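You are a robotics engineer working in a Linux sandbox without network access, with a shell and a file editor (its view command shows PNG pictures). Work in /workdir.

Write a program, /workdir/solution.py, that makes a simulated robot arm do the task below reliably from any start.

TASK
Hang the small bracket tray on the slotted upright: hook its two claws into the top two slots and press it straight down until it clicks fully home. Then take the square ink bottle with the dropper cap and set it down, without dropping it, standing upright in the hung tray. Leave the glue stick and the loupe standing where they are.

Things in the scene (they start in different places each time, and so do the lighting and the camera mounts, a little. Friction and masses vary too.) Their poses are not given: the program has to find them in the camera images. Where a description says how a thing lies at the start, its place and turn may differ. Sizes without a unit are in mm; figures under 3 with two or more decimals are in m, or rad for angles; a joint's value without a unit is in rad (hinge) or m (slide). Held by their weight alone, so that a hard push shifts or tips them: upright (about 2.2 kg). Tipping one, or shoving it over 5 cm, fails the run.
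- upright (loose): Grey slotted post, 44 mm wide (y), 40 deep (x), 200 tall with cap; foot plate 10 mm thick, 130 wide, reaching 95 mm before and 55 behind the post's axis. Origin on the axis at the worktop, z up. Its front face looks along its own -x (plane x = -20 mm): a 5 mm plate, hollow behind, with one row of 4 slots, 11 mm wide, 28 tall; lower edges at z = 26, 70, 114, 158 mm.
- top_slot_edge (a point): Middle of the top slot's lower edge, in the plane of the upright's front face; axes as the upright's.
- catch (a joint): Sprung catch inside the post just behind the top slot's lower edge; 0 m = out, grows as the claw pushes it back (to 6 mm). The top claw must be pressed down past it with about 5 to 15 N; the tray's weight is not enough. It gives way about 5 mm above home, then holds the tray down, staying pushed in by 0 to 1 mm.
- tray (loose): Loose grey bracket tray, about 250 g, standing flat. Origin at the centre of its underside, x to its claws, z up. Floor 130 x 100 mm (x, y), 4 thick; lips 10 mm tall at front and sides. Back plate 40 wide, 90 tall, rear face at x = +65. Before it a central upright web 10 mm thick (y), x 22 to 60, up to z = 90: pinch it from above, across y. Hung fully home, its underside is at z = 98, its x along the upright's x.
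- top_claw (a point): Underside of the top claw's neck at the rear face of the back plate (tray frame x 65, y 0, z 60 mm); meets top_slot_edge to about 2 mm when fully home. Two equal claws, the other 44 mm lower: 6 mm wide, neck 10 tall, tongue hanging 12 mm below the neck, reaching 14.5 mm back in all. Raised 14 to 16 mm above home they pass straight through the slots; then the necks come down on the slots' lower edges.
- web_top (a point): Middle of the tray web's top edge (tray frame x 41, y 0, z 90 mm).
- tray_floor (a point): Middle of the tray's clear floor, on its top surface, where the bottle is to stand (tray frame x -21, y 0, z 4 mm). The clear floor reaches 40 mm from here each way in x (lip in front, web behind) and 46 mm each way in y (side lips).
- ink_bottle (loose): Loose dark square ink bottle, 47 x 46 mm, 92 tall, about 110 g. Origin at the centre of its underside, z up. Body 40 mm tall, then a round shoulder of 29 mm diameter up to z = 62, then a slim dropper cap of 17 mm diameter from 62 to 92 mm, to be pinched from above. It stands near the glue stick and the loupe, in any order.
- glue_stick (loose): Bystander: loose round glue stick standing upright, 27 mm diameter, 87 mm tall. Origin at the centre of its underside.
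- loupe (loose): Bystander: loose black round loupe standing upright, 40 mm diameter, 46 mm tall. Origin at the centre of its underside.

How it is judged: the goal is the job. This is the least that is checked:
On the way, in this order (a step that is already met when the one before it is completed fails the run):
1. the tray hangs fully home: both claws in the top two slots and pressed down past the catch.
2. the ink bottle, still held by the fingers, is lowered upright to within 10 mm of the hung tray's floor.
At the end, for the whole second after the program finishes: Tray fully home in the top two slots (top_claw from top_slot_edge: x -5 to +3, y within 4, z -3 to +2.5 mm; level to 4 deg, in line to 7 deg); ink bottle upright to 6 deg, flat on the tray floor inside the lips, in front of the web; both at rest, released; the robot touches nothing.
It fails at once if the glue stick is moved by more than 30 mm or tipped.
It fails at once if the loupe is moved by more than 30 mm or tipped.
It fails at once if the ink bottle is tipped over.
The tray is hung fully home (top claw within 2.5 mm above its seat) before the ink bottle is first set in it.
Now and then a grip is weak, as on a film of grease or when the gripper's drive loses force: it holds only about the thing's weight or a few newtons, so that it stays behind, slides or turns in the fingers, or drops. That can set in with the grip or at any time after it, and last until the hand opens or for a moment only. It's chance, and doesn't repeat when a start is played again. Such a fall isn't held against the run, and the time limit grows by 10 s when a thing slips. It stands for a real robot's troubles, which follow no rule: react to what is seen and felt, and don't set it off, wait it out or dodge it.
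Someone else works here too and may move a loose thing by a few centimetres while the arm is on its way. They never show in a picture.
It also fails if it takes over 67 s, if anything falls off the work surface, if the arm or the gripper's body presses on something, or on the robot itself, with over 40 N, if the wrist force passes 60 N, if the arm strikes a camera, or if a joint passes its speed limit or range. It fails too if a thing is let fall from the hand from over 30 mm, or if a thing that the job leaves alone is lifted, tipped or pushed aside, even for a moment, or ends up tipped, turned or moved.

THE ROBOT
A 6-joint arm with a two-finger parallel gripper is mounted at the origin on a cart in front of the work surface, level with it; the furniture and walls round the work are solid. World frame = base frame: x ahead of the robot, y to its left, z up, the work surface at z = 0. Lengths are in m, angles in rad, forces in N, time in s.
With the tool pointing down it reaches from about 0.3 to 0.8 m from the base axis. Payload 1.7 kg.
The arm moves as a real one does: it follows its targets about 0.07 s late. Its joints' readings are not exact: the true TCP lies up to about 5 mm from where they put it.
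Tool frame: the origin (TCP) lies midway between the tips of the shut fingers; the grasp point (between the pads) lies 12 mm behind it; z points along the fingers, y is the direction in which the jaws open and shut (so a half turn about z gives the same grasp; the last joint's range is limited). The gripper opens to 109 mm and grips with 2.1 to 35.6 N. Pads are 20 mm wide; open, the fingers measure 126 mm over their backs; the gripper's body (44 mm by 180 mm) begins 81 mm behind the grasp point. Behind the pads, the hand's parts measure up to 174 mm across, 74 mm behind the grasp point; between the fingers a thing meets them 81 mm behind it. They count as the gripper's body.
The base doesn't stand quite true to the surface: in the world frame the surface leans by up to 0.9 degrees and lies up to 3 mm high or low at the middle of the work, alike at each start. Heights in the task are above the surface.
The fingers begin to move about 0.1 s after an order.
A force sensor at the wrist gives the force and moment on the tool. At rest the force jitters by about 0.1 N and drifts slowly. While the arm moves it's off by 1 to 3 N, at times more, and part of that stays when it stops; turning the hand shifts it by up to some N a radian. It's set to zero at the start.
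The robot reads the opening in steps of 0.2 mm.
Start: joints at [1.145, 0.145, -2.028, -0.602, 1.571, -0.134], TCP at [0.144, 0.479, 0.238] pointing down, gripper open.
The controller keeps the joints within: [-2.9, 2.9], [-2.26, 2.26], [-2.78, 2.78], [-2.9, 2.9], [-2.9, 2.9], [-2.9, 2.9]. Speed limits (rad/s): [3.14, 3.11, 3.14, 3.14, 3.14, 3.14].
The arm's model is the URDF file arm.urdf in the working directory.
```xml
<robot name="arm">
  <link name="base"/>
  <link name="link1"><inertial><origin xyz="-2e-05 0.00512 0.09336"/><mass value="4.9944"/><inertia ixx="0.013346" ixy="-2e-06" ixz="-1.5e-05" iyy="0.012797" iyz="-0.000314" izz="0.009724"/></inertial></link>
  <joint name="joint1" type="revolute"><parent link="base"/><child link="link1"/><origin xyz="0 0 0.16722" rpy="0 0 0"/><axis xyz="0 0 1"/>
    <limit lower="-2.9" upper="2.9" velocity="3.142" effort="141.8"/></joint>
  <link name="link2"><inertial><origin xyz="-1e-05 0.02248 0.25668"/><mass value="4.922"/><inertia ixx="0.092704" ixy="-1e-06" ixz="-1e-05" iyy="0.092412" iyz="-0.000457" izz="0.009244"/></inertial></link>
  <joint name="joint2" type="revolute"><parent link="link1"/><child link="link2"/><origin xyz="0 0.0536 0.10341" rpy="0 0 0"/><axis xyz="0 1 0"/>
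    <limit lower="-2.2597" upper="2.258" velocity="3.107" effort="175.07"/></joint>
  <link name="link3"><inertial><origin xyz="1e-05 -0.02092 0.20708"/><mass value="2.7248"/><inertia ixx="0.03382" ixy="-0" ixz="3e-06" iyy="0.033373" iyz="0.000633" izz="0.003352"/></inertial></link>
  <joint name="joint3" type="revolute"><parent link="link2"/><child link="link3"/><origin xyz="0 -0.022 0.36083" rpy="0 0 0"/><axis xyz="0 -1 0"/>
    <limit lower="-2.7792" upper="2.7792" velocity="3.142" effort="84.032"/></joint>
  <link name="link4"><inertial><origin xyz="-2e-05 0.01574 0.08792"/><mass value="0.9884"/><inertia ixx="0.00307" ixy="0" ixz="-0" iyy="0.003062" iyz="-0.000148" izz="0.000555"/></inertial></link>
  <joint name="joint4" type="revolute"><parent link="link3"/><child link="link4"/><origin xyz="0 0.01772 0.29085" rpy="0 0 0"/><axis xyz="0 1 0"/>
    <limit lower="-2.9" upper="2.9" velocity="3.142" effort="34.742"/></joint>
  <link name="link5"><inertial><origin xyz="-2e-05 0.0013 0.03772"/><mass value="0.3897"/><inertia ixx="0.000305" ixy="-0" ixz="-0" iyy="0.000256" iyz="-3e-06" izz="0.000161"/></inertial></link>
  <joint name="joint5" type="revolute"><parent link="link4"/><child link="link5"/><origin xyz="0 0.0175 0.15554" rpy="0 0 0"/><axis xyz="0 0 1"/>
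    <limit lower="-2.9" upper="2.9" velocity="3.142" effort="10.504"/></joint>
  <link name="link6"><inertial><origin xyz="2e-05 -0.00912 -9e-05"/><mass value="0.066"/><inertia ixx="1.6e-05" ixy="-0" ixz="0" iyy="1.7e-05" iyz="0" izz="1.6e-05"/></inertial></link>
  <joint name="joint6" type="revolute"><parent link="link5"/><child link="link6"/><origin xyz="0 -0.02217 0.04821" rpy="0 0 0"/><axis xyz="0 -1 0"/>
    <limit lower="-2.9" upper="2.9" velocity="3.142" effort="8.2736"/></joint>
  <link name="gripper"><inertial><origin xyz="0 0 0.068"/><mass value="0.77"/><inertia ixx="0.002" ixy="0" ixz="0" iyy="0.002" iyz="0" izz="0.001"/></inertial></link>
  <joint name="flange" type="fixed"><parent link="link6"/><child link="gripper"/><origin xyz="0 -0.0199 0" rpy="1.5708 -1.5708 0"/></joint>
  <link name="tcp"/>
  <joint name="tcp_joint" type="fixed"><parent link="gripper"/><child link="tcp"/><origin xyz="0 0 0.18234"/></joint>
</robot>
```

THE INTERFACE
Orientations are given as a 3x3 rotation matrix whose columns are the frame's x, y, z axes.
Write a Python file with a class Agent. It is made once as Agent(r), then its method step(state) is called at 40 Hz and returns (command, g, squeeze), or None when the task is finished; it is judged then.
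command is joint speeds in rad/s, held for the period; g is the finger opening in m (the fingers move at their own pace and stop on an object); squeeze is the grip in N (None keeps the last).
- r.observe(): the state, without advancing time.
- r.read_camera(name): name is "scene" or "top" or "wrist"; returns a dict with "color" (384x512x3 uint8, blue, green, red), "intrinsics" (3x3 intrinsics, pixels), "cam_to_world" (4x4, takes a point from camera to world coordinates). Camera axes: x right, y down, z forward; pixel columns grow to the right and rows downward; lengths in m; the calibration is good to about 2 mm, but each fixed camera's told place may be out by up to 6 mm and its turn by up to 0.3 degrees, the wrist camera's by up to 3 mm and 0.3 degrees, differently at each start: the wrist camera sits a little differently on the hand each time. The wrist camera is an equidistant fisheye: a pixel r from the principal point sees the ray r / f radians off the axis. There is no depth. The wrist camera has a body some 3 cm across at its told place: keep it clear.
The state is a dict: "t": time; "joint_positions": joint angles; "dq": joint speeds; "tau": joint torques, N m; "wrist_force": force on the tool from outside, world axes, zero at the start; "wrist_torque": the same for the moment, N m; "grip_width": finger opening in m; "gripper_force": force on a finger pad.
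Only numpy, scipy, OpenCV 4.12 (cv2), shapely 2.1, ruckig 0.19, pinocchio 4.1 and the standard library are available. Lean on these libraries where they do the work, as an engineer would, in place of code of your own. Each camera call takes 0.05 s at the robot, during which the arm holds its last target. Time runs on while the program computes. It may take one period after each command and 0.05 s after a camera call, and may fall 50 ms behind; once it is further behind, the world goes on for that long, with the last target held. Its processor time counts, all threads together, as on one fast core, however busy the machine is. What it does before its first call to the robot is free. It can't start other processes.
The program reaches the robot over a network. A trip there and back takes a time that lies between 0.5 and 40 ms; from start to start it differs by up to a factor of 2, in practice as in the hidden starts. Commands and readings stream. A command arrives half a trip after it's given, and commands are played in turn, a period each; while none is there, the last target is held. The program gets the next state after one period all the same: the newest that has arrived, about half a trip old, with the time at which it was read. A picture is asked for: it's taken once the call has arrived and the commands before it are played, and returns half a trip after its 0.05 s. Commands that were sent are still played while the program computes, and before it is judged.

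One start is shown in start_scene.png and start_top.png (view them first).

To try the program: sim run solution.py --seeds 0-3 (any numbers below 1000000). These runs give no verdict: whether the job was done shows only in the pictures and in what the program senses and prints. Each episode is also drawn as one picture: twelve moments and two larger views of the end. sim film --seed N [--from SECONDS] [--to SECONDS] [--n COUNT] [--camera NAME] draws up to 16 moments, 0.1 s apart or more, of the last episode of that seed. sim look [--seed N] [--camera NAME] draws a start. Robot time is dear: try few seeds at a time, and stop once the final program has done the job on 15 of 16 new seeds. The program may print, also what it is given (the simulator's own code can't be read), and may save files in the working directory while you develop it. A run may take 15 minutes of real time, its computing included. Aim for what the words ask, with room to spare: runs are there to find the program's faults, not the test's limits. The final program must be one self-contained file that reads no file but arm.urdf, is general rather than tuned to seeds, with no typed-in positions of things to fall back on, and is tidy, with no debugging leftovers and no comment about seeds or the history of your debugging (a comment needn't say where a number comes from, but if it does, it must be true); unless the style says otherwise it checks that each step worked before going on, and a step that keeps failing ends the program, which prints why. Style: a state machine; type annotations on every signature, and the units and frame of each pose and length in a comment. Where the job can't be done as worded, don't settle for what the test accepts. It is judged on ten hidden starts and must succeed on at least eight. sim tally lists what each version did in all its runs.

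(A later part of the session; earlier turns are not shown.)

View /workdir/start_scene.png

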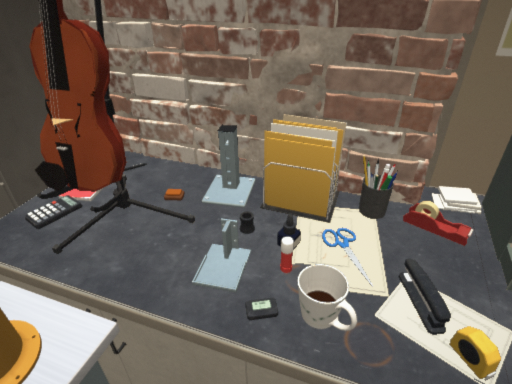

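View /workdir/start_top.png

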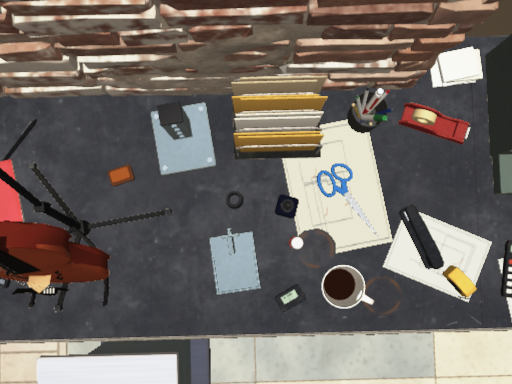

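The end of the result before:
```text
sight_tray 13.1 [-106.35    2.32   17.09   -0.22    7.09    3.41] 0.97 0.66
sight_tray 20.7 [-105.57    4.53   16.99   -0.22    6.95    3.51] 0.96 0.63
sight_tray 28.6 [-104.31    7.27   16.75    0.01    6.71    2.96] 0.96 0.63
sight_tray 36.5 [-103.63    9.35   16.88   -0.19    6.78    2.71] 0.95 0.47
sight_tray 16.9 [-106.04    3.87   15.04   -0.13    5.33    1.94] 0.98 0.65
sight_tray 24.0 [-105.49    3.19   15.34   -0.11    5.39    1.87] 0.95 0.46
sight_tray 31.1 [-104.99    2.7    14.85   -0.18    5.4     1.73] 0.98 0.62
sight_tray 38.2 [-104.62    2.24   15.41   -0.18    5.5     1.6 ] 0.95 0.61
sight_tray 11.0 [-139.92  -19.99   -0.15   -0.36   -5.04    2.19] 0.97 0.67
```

```bash
cd /workdir; run(){ echo "$1" > inject; sim run dev.py --seeds $2 2>&1 | grep -v -e '^1 run' -e printed -e ' TRAY \[' -e 'bottle shift'; rm inject; }
run "('line_up',0.6,0.4,0.02)" 10
run "('insert',0.35,0.4,0.02)" 9; awk 'length>120' solution.py; wc -l solution.py
```

```bash
cd /workdir; sed -n 1,520p solution.py
```

```text
seed 10: ran (44.66 s, 0.51 s of it while the program computed)
  peaks (forces smoothed over 0.04 s; joint_speed as a share of its limit): {'wrist_N': 25.76, 'joint_speed': 0.6}
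    id 32910
      inject at 10.62 ('line_up', 0.6, 0.4, 0.02)
     10.9 s  the tray slipped before the post; going to PUT_TRAY_BACK
     10.9 s  the tray may have stayed on the post; going to RELEASE_TRAY
     12.1 s  the tray does not hang on the post; going to SIGHT_TRAY
      12.1 release_tray claw [-25.34  -0.12 -97.64] [ 0.11 -0.32 -0.  ] F [0.32 0.1  2.59]
     16.7 s  the tray did not come up square with the hand; going to PUT_TRAY_BACK
      30.4 insert claw [-1.73  0.44 14.76] [-0.25  0.25 -0.03] F [-4.74  0.77  1.24]
      33.3 release_tray claw [-1.93  0.44 -1.84] [-0.42 -1.    0.2 ] F [-0.29 -0.01  2.87]
      bottle in tray [-20.91  -0.37   3.04   0.4    0.56  -1.85] side -1.6
     43.3 s  done: the tray hangs home and the bottle stands in it
seed 10 drawn, picture: /workdir/pics/film_50_10.png
seed 9: ran (47.38 s, 0.83 s of it while the program computed)
  peaks (forces smoothed over 0.04 s; joint_speed as a share of its limit): {'wrist_N': 23.51, 'joint_speed': 0.6}; upsets: ['tray was moved 22 mm at 4.3 s']
    id 82566
      inject at 11.18 ('insert', 0.35, 0.4, 0.02)
     13.0 s  the claws did not go in; going to BACK_OUT
      13.0 insert claw [ 2.14  0.08 15.79] [-0.02  0.05 -0.13] F [-0.12 -0.12  2.34]
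     14.7 s  the tray slipped before the post; going to PUT_TRAY_BACK
     14.7 s  the tray may have stayed on the post; going to RELEASE_TRAY
     16.0 s  the tray does not hang on the post; going to SIGHT_TRAY
      16.0 release_tray claw [-25.09  -0.2  -97.91] [ 0.19 -0.08 -0.  ] F [ 0.21  0.07 -0.03]
     20.7 s  the tray did not come up square with the hand; going to PUT_TRAY_BACK
      33.8 insert claw [-1.51 -0.09 17.12] [-0.09  0.21 -0.09] F [-4.74 -0.57  1.35]
      36.8 release_tray claw [-1.96  0.57 -0.85] [-0.51 -1.25  0.17] F [-0.33 -0.14  2.06]
      bottle in tray [-21.59  -0.39   3.71   0.63   0.97   0.17] side 1.6
     46.0 s  done: the tray hangs home and the bottle stands in it
seed 9 drawn, picture: /workdir/pics/film_51_9.png
1108 solution.py
```

```text
"""Hang the bracket tray on the slotted upright, then stand the ink bottle in it.

Units are m, rad, N and s unless a comment says mm. A pose is a 4x4 matrix that takes points from a thing's own
frame to the world (base) frame, unless its comment names another frame.
"""
from __future__ import annotations

from collections import Counter, deque
from collections.abc import Callable, Generator, Sequence
from dataclasses import dataclass
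from enum import Enum, auto
from itertools import product
from typing import Any

import cv2
import numpy as np
import pinocchio as pin
from ruckig import InputParameter, Ruckig, Trajectory
from scipy.optimize import least_squares
from shapely.geometry import Point, Polygon

cv2.setNumThreads(1)

Array = np.ndarray
MM = 1e-3  # m
DEG = np.pi / 180  # rad
PERIOD = 0.025  # s


# ---------------------------------------------------------------------------------------------------- geometry

def pose(x: float = 0.0, y: float = 0.0, z: float = 0.0, yaw: float = 0.0, pitch: float = 0.0) -> Array:
    """Pose at x, y, z (m), turned by yaw about z and then by pitch about its own y (rad)."""
    return pin.SE3(pin.rpy.rpyToMatrix(0.0, float(pitch), float(yaw)), np.array([x, y, z], float)).homogeneous


def inverse(frame: Array) -> Array:
    return np.linalg.inv(frame)


def apply(frame: Array, points: Array) -> Array:
    """Points (m) given in `frame`, expressed in its parent frame."""
    return points @ frame[:3, :3].T + frame[:3, 3]


def yaw_of(frame: Array) -> float:
    """Heading of a frame's x axis about its parent's z axis, rad."""
    return float(np.arctan2(frame[1, 0], frame[0, 0]))


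def tilt_of(frame: Array) -> float:
    """Angle between a frame's z axis and its parent's, rad."""
    return float(np.arccos(np.clip(frame[2, 2], -1.0, 1.0)))


def levelled(frame: Array) -> Array:
    return pose(*frame[:3, 3], yaw_of(frame))


def shifted(frame: Array, x: float = 0.0, y: float = 0.0, z: float = 0.0) -> Array:
    """The frame moved along its parent's axes, m."""
    return pose(x, y, z) @ frame


def distance(a: Array, b: Array) -> float:
    """Distance between the origins of two poses, m."""
    return float(np.linalg.norm(a[:3, 3] - b[:3, 3]))


DOWN = np.diag([1.0, -1.0, -1.0, 1.0])  # tool frame pointing down, its camera on the +x side of the parent frame


# ------------------------------------------------------------------------------------------------------ shapes

DARK, BRIGHT, BLACK, BACKGROUND, HIDDEN = range(5)  # what a camera ray can end on


@dataclass
class Shape:
    """A thing as boxes, whose tops are lit and whose sides are dark, and as points on its edges. Own frame, m."""
    boxes: Array  # (B, 2, 3) low and high corners
    tops: Array  # (B,) shade of each box's top face
    points: Array  # (N, 3)
    tangents: Array  # (N, 3) unit vectors along the edges


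def box_shape(parts: Sequence[tuple[float, ...]]) -> Shape:
    """Shape from rows (x0, x1, y0, y1, z0, z1, shade of the top, spacing of the edge points), in mm."""
    boxes = np.array([np.reshape(part[:6], (3, 2)).T for part in parts]) * MM
    points, tangents = [], []
    for corners, part in zip(boxes, parts):
        for axis, i, j in product(range(3), range(2), range(2)):
            start, stop = corners[0, axis] + 1.5 * MM, corners[1, axis] - 1.5 * MM
            for along in np.linspace(start, stop, max(int((stop - start) / (part[7] * MM)), 0) + 1):
                points.append(np.roll([along, corners[i, (axis + 1) % 3], corners[j, (axis + 2) % 3]], axis))
                tangents.append(np.eye(3)[axis])
    return Shape(boxes, np.array([part[6] for part in parts]), np.array(points), np.array(tangents))


# Sizes are those at which the wrist camera sees the edges: a chamfered edge shows a little inside its nominal place.
TRAY = box_shape([
    (-65, 65, -49.9, 49.9, 0, 4, BRIGHT, 3),  # floor
    (-65, -62, -49.9, 49.9, 4, 10.7, BRIGHT, 4),  # lips
    (-65, 20, -49.9, -47, 4, 10.7, BRIGHT, 4),
    (-65, 20, 47, 49.9, 4, 10.7, BRIGHT, 4),
    (60, 65, -19.9, 19.9, 4, 90, BRIGHT, 3),  # back plate
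    (22, 60, -5, 5, 4, 90, BRIGHT, 6),  # web
    (65, 76.7, -3, 3, 60, 70, BRIGHT, 1.5),  # claws
    (65, 76.7, -3, 3, 16, 26, BRIGHT, 3),
])
UPRIGHT = box_shape([
    (-94, 54, -64, 64, 0, 10, BRIGHT, 5),  # foot plate
    (-20, 20, -22, 22, 10, 196, DARK, 6),  # post
    (-21.1, 21.2, -23.2, 23.2, 196, 200, BLACK, 1.5),  # cap
])
BOTTLE = box_shape([  # only hides other things; its own edges come from bottle_edges
    (-25, 25, -25, 25, 0, 41, HIDDEN, 50),
    (-15, 15, -15, 15, 41, 62, HIDDEN, 50),
    (-9, 9, -9, 9, 62, 92, HIDDEN, 50),
])

Outline = tuple[Array, Array]  # (N, 3) points at one height (own frame, m) and their outward unit normals


def rectangle(x0: float, x1: float, half_y: float, z: float, corner: float = 2.0) -> Outline:
    """Outline of a rectangle without its corners; sizes in mm."""
    xs, ys = np.arange(x0 + corner, x1 - corner + 0.1, 2), np.arange(corner - half_y, half_y - corner + 0.1, 2)
    rows = [(x, side * half_y, z, 0, side, 0) for side in (-1, 1) for x in xs]
    rows += [(x, y, z, side, 0, 0) for side, x in ((-1, x0), (1, x1)) for y in ys]
    return np.array(rows)[:, :3] * MM, np.array(rows)[:, 3:]


def circle(radius: float, z: float) -> Outline:
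    """Outline of a circle about the z axis; sizes in mm."""
    angles = np.linspace(0, 2 * np.pi, 36, endpoint=False)
    normals = np.c_[np.cos(angles), np.sin(angles), np.zeros(36)]
    return (normals * radius + [0, 0, z]) * MM, normals


TRAY_OUTLINES = [rectangle(-65, 65, 50, 8)]
UPRIGHT_OUTLINES = [rectangle(-95, 55, 65, 10)]
BOTTLE_OUTLINES = [rectangle(-23, 23, 23, 37, corner=6), circle(14.6, 60)]


def hand_boxes(width: float) -> Array:
    """Boxes (tool frame, m) that cover the hand in the wrist picture, at a finger opening `width` (m)."""
    half = width / 2 / MM
    right = [(-12, 12, half - 1, half + 11, -28, 2), (-12, 12, half + 2, half + 19, -48, -20),
             (-12, 12, half + 6, half + 24, -90, -40)]
    left = [(x0, x1, -y1, -y0, z0, z1) for x0, x1, y0, y1, z0, z1 in right]
    body = [(-40, 27, -120, 120, -140, -90), (-40, 18, -120, 120, -90, -80)]
    return np.array([np.reshape(row, (3, 2)).T for row in right + left + body]) * MM


# ------------------------------------------------------------------------------------------------------ vision

@dataclass
class View:
    """One picture and its camera. `tool` (pose) and `width` (finger opening, m) come with wrist pictures."""
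    color: Array
    intrinsics: Array
    camera: Array
    tool: Array | None = None
    width: float = 0.0

    def project(self, points: Array) -> Array:
        """Pixels of world points (m)."""
        local = (points - self.camera[:3, 3]) @ self.camera[:3, :3]
        if self.tool is None:
            scale = 1 / local[..., 2]
        else:
            radius = np.hypot(local[..., 0], local[..., 1]) + 1e-12
            scale = np.arctan2(radius, local[..., 2]) / radius
        return local[..., :2] * scale[..., None] * np.diag(self.intrinsics)[:2] + self.intrinsics[:2, 2]

    def contains(self, pixels: Array, margin: float) -> Array:
        return ((pixels >= margin) & (pixels < np.array(self.color.shape[1::-1]) - 1 - margin)).all(-1)

    def sample(self, pixels: Array) -> Array:
        """Colours at a 2-d array of pixels."""
        return cv2.remap(self.color.astype(np.float32), pixels.astype(np.float32), None, cv2.INTER_LINEAR,
                         borderMode=cv2.BORDER_REPLICATE)


Placed = tuple[Shape, Array]  # a shape and its pose


def cast(view: View, targets: Array, things: Sequence[Placed]) -> tuple[Array, Array]:
    """Shade met by the ray through each world point (m), and how far along it: 1 is at the point itself."""
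    groups = [(shape.boxes, shape.tops, frame) for shape, frame in things]
    if view.tool is not None:
        boxes = hand_boxes(view.width)
        groups.append((boxes, np.full(len(boxes), HIDDEN), view.tool))
    shade, depth = np.full(len(targets), BACKGROUND), np.full(len(targets), np.inf)
    for boxes, tops, frame in groups:
        eye = apply(inverse(frame), view.camera[:3, 3])
        slowness = 1 / (apply(inverse(frame), targets) - eye + 1e-12).T
        for corners, top in zip(boxes, tops):
            low, high = (corners - eye)[:, :, None] * slowness
            enter = np.minimum(low, high)
            first = enter.max(0)
            hit = (first < np.maximum(low, high).min(0)) & (first > 0) & (first < depth)
            depth[hit] = first[hit]
            shade[hit] = np.where((enter[2] == first) | (top == HIDDEN), top, DARK)[hit]
    return shade, depth


Edges = tuple[Array, Array, bool]  # points, steps across them (own frame, m), and whether those lead dark to light


def visible_edges(view: View, thing: Placed, others: Sequence[Placed]) -> Edges:
    """Edge points of a thing that show in the view: those that bound a bright top, or a black top's outline."""
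    shape, frame = thing
    points = apply(frame, shape.points)
    rays = points - view.camera[:3, 3]
    across = np.cross(rays, shape.tangents @ frame[:3, :3].T)
    sine = np.linalg.norm(across, axis=1) / np.linalg.norm(rays, axis=1) + 1e-9
    across /= (sine * view.intrinsics[0, 0])[:, None]  # one pixel long
    probes = points + np.array([2.0, 0.1, -0.1, -2.0])[:, None, None] * across
    shade, depth = (a.reshape(4, -1) for a in cast(view, probes.reshape(-1, 3), [thing, *others]))
    contrasts = [(shade == BRIGHT, shade != BRIGHT), (shade == BACKGROUND, shade == BLACK)]
    rising = np.any([light[:2].all(0) & dark[2:].all(0) for light, dark in contrasts], axis=0)
    falling = np.any([dark[:2].all(0) & light[2:].all(0) for light, dark in contrasts], axis=0)
    keep = (rising | falling) & (shade != HIDDEN).all(0) & (np.abs(depth[1:3].min(0) - 1) < 0.02) & (sine > 0.05)
    keep &= view.contains(view.project(points), 4)
    towards_light = np.where(rising, 1, -1)[:, None] * across @ frame[:3, :3]
    return shape.points[keep], towards_light[keep], True


Fit = tuple[Array, float]  # a pose, and the share of the thing's edge points that match the picture there


def best(fits: Sequence[Fit]) -> Fit:
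    return max(fits, key=lambda fit: fit[1])


def nudged(frame: Array, step: Array) -> Array:
    """The pose moved by step[:3] (m) and turned by step[3:] (rad), both in its own frame."""
    return frame @ pin.SE3(pin.exp3(step[3:]), step[:3]).homogeneous


def edge_normals(view: View, frame: Array, points: Array, across: Array) -> tuple[Array, Array]:
    """Pixels of edge points (own frame, m) and the unit picture directions of the steps `across` them."""
    pixels = view.project(apply(frame, points))
    normals = view.project(apply(frame, points + across)) - pixels
    return pixels, normals / np.linalg.norm(normals, axis=1, keepdims=True)


def find_edges(view: View, pixels: Array, normals: Array, reach: float, signed: bool) -> tuple[Array, Array]:
    """Offset (px) along each normal to the likeliest edge within `reach` px, and whether there is one."""
    offsets = np.arange(-reach - 1.5, reach + 1.6, 0.5)
    profile = view.sample(pixels[:, None] + offsets[:, None] * normals[:, None])
    change = (profile[:, 4:] - profile[:, :-4]) / 2  # grey levels per px
    slope = change.mean(-1) if signed else np.sqrt((change ** 2).mean(-1))
    offsets = offsets[2:-2]
    before, here, after = slope[:, :-2], slope[:, 1:-1], slope[:, 2:]
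    peaks = (here >= before) & (here > after) & (here > (5.0 if signed else 3.0))
    choice = (peaks * np.sqrt(np.abs(here)) / (1 + (offsets[1:-1] / reach) ** 2)).argmax(1)
    pick = np.arange(len(pixels)), choice
    fraction = 0.5 * (before[pick] - after[pick]) / np.minimum(before[pick] - 2 * here[pick] + after[pick], -1e-6)
    bleed = 0.25 * signed  # px by which blur spreads a bright face over a dark one
    return offsets[1:-1][choice] + 0.5 * fraction + bleed, peaks[pick]


def fit_edges(view: View, guess: Array, spread: Array, edges: Callable[[Array], Edges],
              reaches: Sequence[float]) -> Fit:
    """Lay a thing's edges on the picture's, in one round for each of the `reaches` (px) within which to look.

    `spread` is how far the guess may be out: along (m) and about (rad) the thing's own x, y, z.
    """
    step, share = np.zeros(6), 0.0
    for reach in reaches:
        frame = nudged(guess, step * spread)
        points, across, signed = edges(frame)
        if len(points) < 20:
            return guess, 0.0
        pixels, normals = edge_normals(view, frame, points, across)
        offsets, found = find_edges(view, pixels, normals, reach, signed)

        def misses(trial: Array) -> Array:
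            moved = view.project(apply(nudged(guess, trial * spread), points)) - pixels
            return ((moved * normals).sum(1) - offsets)[found]

        def residuals(trial: Array) -> Array:
            miss, scale = misses(trial), reach / 4
            return np.r_[np.sign(miss) * scale * np.sqrt(np.log1p((miss / scale) ** 2)), trial]

        step = least_squares(residuals, step, method="lm", ftol=1e-3, xtol=1e-3).x
        share = float((np.abs(misses(step)) < 1.0).sum() / len(points))
    return nudged(guess, step * spread), share


def fit_shape(view: View, shape: Shape, guess: Array, spread: Array, others: Sequence[Placed] = (),
              reaches: Sequence[float] = (6, 3, 2, 2)) -> Fit:
    return fit_edges(view, guess, spread, lambda frame: visible_edges(view, (shape, frame), others), reaches)


def bottle_edges(view: View, frame: Array) -> Edges:
    """Points on the outline of the bottle's body and shoulder that show in a view from above."""
    (body, body_normals), (shoulder, shoulder_normals) = BOTTLE_OUTLINES
    facing = ((apply(inverse(frame), view.camera[:3, 3]) - body) * body_normals).sum(1) > 0
    points = np.r_[np.where(facing[:, None], body * [1, 1, 0.05], body), shoulder]
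    normals = np.r_[body_normals, shoulder_normals]
    shade, _ = cast(view, apply(frame, points + 1.5 * MM * normals), [])
    keep = (shade != HIDDEN) & view.contains(view.project(apply(frame, points)), 4)
    return points[keep], normals[keep] * MM, False


def fit_bottle(view: View, guess: Array, spread: Array) -> Fit:
    return fit_edges(view, guess, spread, lambda frame: bottle_edges(view, frame), (6, 3, 2))


def edge_field(image: Array) -> Array:
    """Per pixel, cosine and sine of twice the edge normal's angle, fading to zero where there is no edge."""
    levels = cv2.GaussianBlur(np.log(image.astype(np.float32) + 15), (0, 0), 0.7)
    dx, dy = cv2.Sobel(levels, cv2.CV_32F, 1, 0), cv2.Sobel(levels, cv2.CV_32F, 0, 1)
    xx, yy, xy = (cv2.transform(a, np.ones((1, 3))) for a in (dx * dx, dy * dy, dx * dy))
    return np.stack([xx - yy, 2 * xy]) / (xx + yy + 0.3)


def locate(view: View, outlines: Sequence[Outline], centre: Array, reach: float, yaws: Array,
           count: int = 1) -> list[Array]:
    """The `count` level poses, best first, that put the outlines on edges, within `reach` (m) of `centre` (m)."""
    cell = 2 * MM
    rim = int(max(np.linalg.norm(points[:, :2], axis=1).max() for points, _ in outlines) / cell) + 2
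    span = np.arange(-int(reach / cell) - rim, int(reach / cell) + rim + 1) * cell
    grid = np.stack(np.meshgrid(span, span, [0.0]), -1)[:, :, 0] + centre
    scores = np.zeros((len(yaws), len(span) - 2 * rim, len(span) - 2 * rim), np.float32)
    for points, normals in outlines:
        field = edge_field(view.sample(view.project(grid + [0, 0, points[0, 2]])))
        for score, yaw in zip(scores, yaws):
            cells = np.round(apply(pose(yaw=yaw), points)[:, :2] / cell).astype(int) + rim
            angles = 2 * (np.arctan2(normals[:, 1], normals[:, 0]) + yaw)
            kernels = np.zeros((2, 2 * rim + 1, 2 * rim + 1), np.float32)
            kernels[:, cells[:, 1], cells[:, 0]] = np.cos(angles), np.sin(angles)
            for layer, kernel in zip(field, kernels):
                score += cv2.matchTemplate(layer, kernel, cv2.TM_CCORR)
    peaks, poses = scores.max(0), []
    for _ in range(count):
        column, row = cv2.minMaxLoc(peaks)[3]
        poses.append(pose(*grid[row + rim, column + rim], yaws[scores[:, row, column].argmax()]))
        cv2.circle(peaks, (column, row), int(30 * MM / cell), -1e9, -1)
    return poses


def best_match(view: View, guesses: Array, edges: Edges) -> Array:
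    """The one of (K, 4, 4) poses, all close together, that puts most of the edge points on matching edges."""
    points, across = edges[0][::2], edges[1][::2]
    world = np.einsum("kij,nj->kni", guesses[:, :3, :3], points) + guesses[:, None, :3, 3]
    _, normals = edge_normals(view, guesses[len(guesses) // 2], points, across)
    grey = cv2.GaussianBlur(view.color.astype(np.float32).mean(-1), (0, 0), 1.5)
    pixels = view.project(world).astype(np.float32)
    dx, dy = (cv2.remap(cv2.Sobel(grey, cv2.CV_32F, *order), pixels, None, cv2.INTER_LINEAR)
              for order in ((1, 0), (0, 1)))
    return guesses[((dx * normals[:, 0] + dy * normals[:, 1]) / (np.hypot(dx, dy) + 40)).sum(1).argmax()]


def search_shape(view: View, shape: Shape, guess: Array, spread: Array, others: Sequence[Placed],
                 trials: Array) -> Fit:
    """Like fit_shape, starting from the best of the guess moved by each of `trials` (K, 4, 4; own frame)."""
    edges = visible_edges(view, (shape, guess), others)
    if len(edges[0]) < 20:
        return guess, 0.0
    return fit_shape(view, shape, best_match(view, guess @ trials, edges), spread, others)


# --------------------------------------------------------------------------------------------------------- arm

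Steps = Generator[None, None, Any]  # runs one control period per item


class GiveUp(Exception):
    """The job cannot go on; the message says why."""


def profile(length: float, speed: float, acceleration: float) -> list[float]:
    """Share of a rest-to-rest move done after each period. Length, speed and acceleration in m or rad, and s."""
    length = max(length, 1e-6)
    request, trajectory = InputParameter(1), Trajectory(1)
    request.target_position = [length]
    request.max_velocity, request.max_acceleration, request.max_jerk = [speed], [acceleration], [10 * acceleration]
    Ruckig(1).calculate(request, trajectory)
    times = np.arange(1, int(trajectory.duration / PERIOD) + 2) * PERIOD
    return [trajectory.at_time(min(t, trajectory.duration))[0][0] / length for t in times]


class Arm:
    """Kinematics, moves, gripper and sensors."""

    JOINT_RANGE = np.array([2.88, 2.24, 2.76, 2.88, 2.88, 2.88])  # rad, either way
    JOINT_SPEED = 2.6  # rad/s
    LAG = 4  # periods between a target and the reading that follows it
    CRASH_FORCE = 38.0  # N

    def __init__(self, robot: Any) -> None:
        self.robot = robot
        self.model = pin.buildModelFromUrdf("arm.urdf")
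        self.data = self.model.createData()
        self.tcp = self.model.getFrameId("tcp")
        self.state: dict[str, Any] = robot.observe()
        self.wanted = np.array(self.state["joint_positions"])  # rad, where the joints should be
        self.sent = self.wanted.copy()  # rad, the controller's target
        self.trim = np.zeros(6)  # rad, added to the target to overcome joint friction
        self.history = deque([self.wanted], maxlen=self.LAG + 1)
        self.forces = deque([np.zeros(3)], maxlen=6)  # N, world axes
        self.bias = np.zeros(3)  # N, world axes
        self.trimming = False
        self.opening = float(self.state["grip_width"])  # m
        self.squeeze = 35.0  # N
        camera = robot.read_camera("wrist")["cam_to_world"]
        self.mount = inverse(self.forward(self.wanted)) @ camera  # wrist camera in the tool frame

    def forward(self, joints: Array) -> Array:
        pin.framesForwardKinematics(self.model, self.data, joints)
        return self.data.oMf[self.tcp].homogeneous.copy()

    def solve(self, goal: Array) -> Array:
        """Joint angles (rad) near the present ones for a tool pose."""
        joints = self.wanted.copy()
        for _ in range(40):
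            tool = self.forward(joints)
            error = np.r_[goal[:3, 3] - tool[:3, 3], pin.log3(goal[:3, :3] @ tool[:3, :3].T)]
            if np.abs(error).max() < 1e-6 and (np.abs(joints) < self.JOINT_RANGE).all():
                return joints
            jacobian = pin.computeFrameJacobian(self.model, self.data, joints, self.tcp, pin.LOCAL_WORLD_ALIGNED)
            change = np.linalg.lstsq(jacobian, error, rcond=1e-4)[0]
            joints += change / max(1.0, np.abs(change).max() / 0.3)
        raise GiveUp(f"the tool cannot reach {goal[:3, 3].round(3)} m")

    @property
    def tool(self) -> Array:
        """Measured tool pose."""
        return self.forward(self.state["joint_positions"])

    @property
    def aim(self) -> Array:
        """Wanted tool pose."""
        return self.forward(self.wanted)

    @property
    def width(self) -> float:
        """Finger opening, m."""
        return float(self.state["grip_width"])

    @property
    def force(self) -> Array:
        """Force on the tool since the last tare; N, world axes."""
        return np.mean(list(self.forces)[-2:], axis=0) - self.bias

    def tare(self) -> None:
        self.bias = np.mean(self.forces, axis=0)

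    def sense(self, state: dict[str, Any]) -> None:
        self.state = state
        self.forces.append(np.array(state["wrist_force"]))

    def command(self) -> tuple[Array, float, float]:
        """Joint speeds (rad/s), finger opening (m) and grip (N) for this period."""
        self.history.append(self.wanted)
        pace = np.abs(self.history[-1] - self.history[0]).max() / (self.LAG * PERIOD)  # rad/s
        if pace > 0.25:
            self.trim *= 0.9
        elif self.trimming:
            error = self.history[0] - self.state["joint_positions"]
            self.trim = np.clip(0.95 * self.trim + 6.0 * PERIOD * error, -0.006, 0.006)
        speeds = (self.wanted + self.trim - self.sent) / PERIOD
        speeds /= max(1.0, np.abs(speeds).max() / self.JOINT_SPEED)
        self.sent = self.sent + speeds * PERIOD
        return speeds, self.opening, self.squeeze

    def wait(self, seconds: float) -> Steps:
        for _ in range(round(seconds / PERIOD)):
            yield

    def settle(self, tolerance: float | None = None) -> Steps:
        """Wait, not for long, until the tool rests; with a `tolerance` (m), trim it that close to its aim."""
        yield from self.wait(0.15)
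        self.trimming = tolerance is not None
        for _ in range(20):
            close = tolerance is None or distance(self.tool, self.aim) < tolerance
            if close and np.abs(self.state["dq"]).max() < 0.02:
                break
            yield
        self.trimming = False

    def swing(self, joints: Array) -> Steps:
        """Move in a straight line in joint space (rad)."""
        start = self.wanted
        for share in profile(np.abs(joints - start).max(), 1.8, 4.0):
            self.wanted = start + share * (joints - start)
            yield

    def move(self, goal: Array, speed: float = 0.3, stop: Callable[[], bool] | None = None, bow: float = 0.0) -> Steps:
        """Move the tool to a pose at `speed` (m/s). Returns False if `stop` halted it on the way.

        The path is straight, or bent towards the robot (world -x) by `bow` (m) in its middle.
        """
        start = self.aim
        turn = pin.log3(goal[:3, :3] @ start[:3, :3].T)
        length = max(distance(start, goal), 0.2 * float(np.linalg.norm(turn)))
        bend = np.array([-min(bow, distance(start, goal) / 4), 0.0, 0.0])
        for share in profile(length, speed, 0.9):
            if stop is not None and stop():
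                self.wanted = np.array(self.state["joint_positions"])
                return False
            if np.linalg.norm(self.forces[-1]) > self.CRASH_FORCE:
                raise GiveUp("the hand ran into something")
            place = start[:3, 3] + share * (goal[:3, 3] - start[:3, 3]) + 4 * share * (1 - share) * bend
            self.wanted = self.solve(pin.SE3(pin.exp3(share * turn) @ start[:3, :3], place).homogeneous)
            yield
        return True

    def guarded(self, goal: Array, speed: float, limit: float) -> Steps:
        """Move as in `move`; returns False if a force above `limit` (N) stopped the tool."""
        self.tare()
        return (yield from self.move(goal, speed, lambda: bool(np.linalg.norm(self.force) > limit)))

    def feed(self, start: Array, direction: Array, travel: float, limit: float) -> Steps:
        """Follow a line closely: from the pose `start`, next to the tool, `travel` (m) along a world direction.
```

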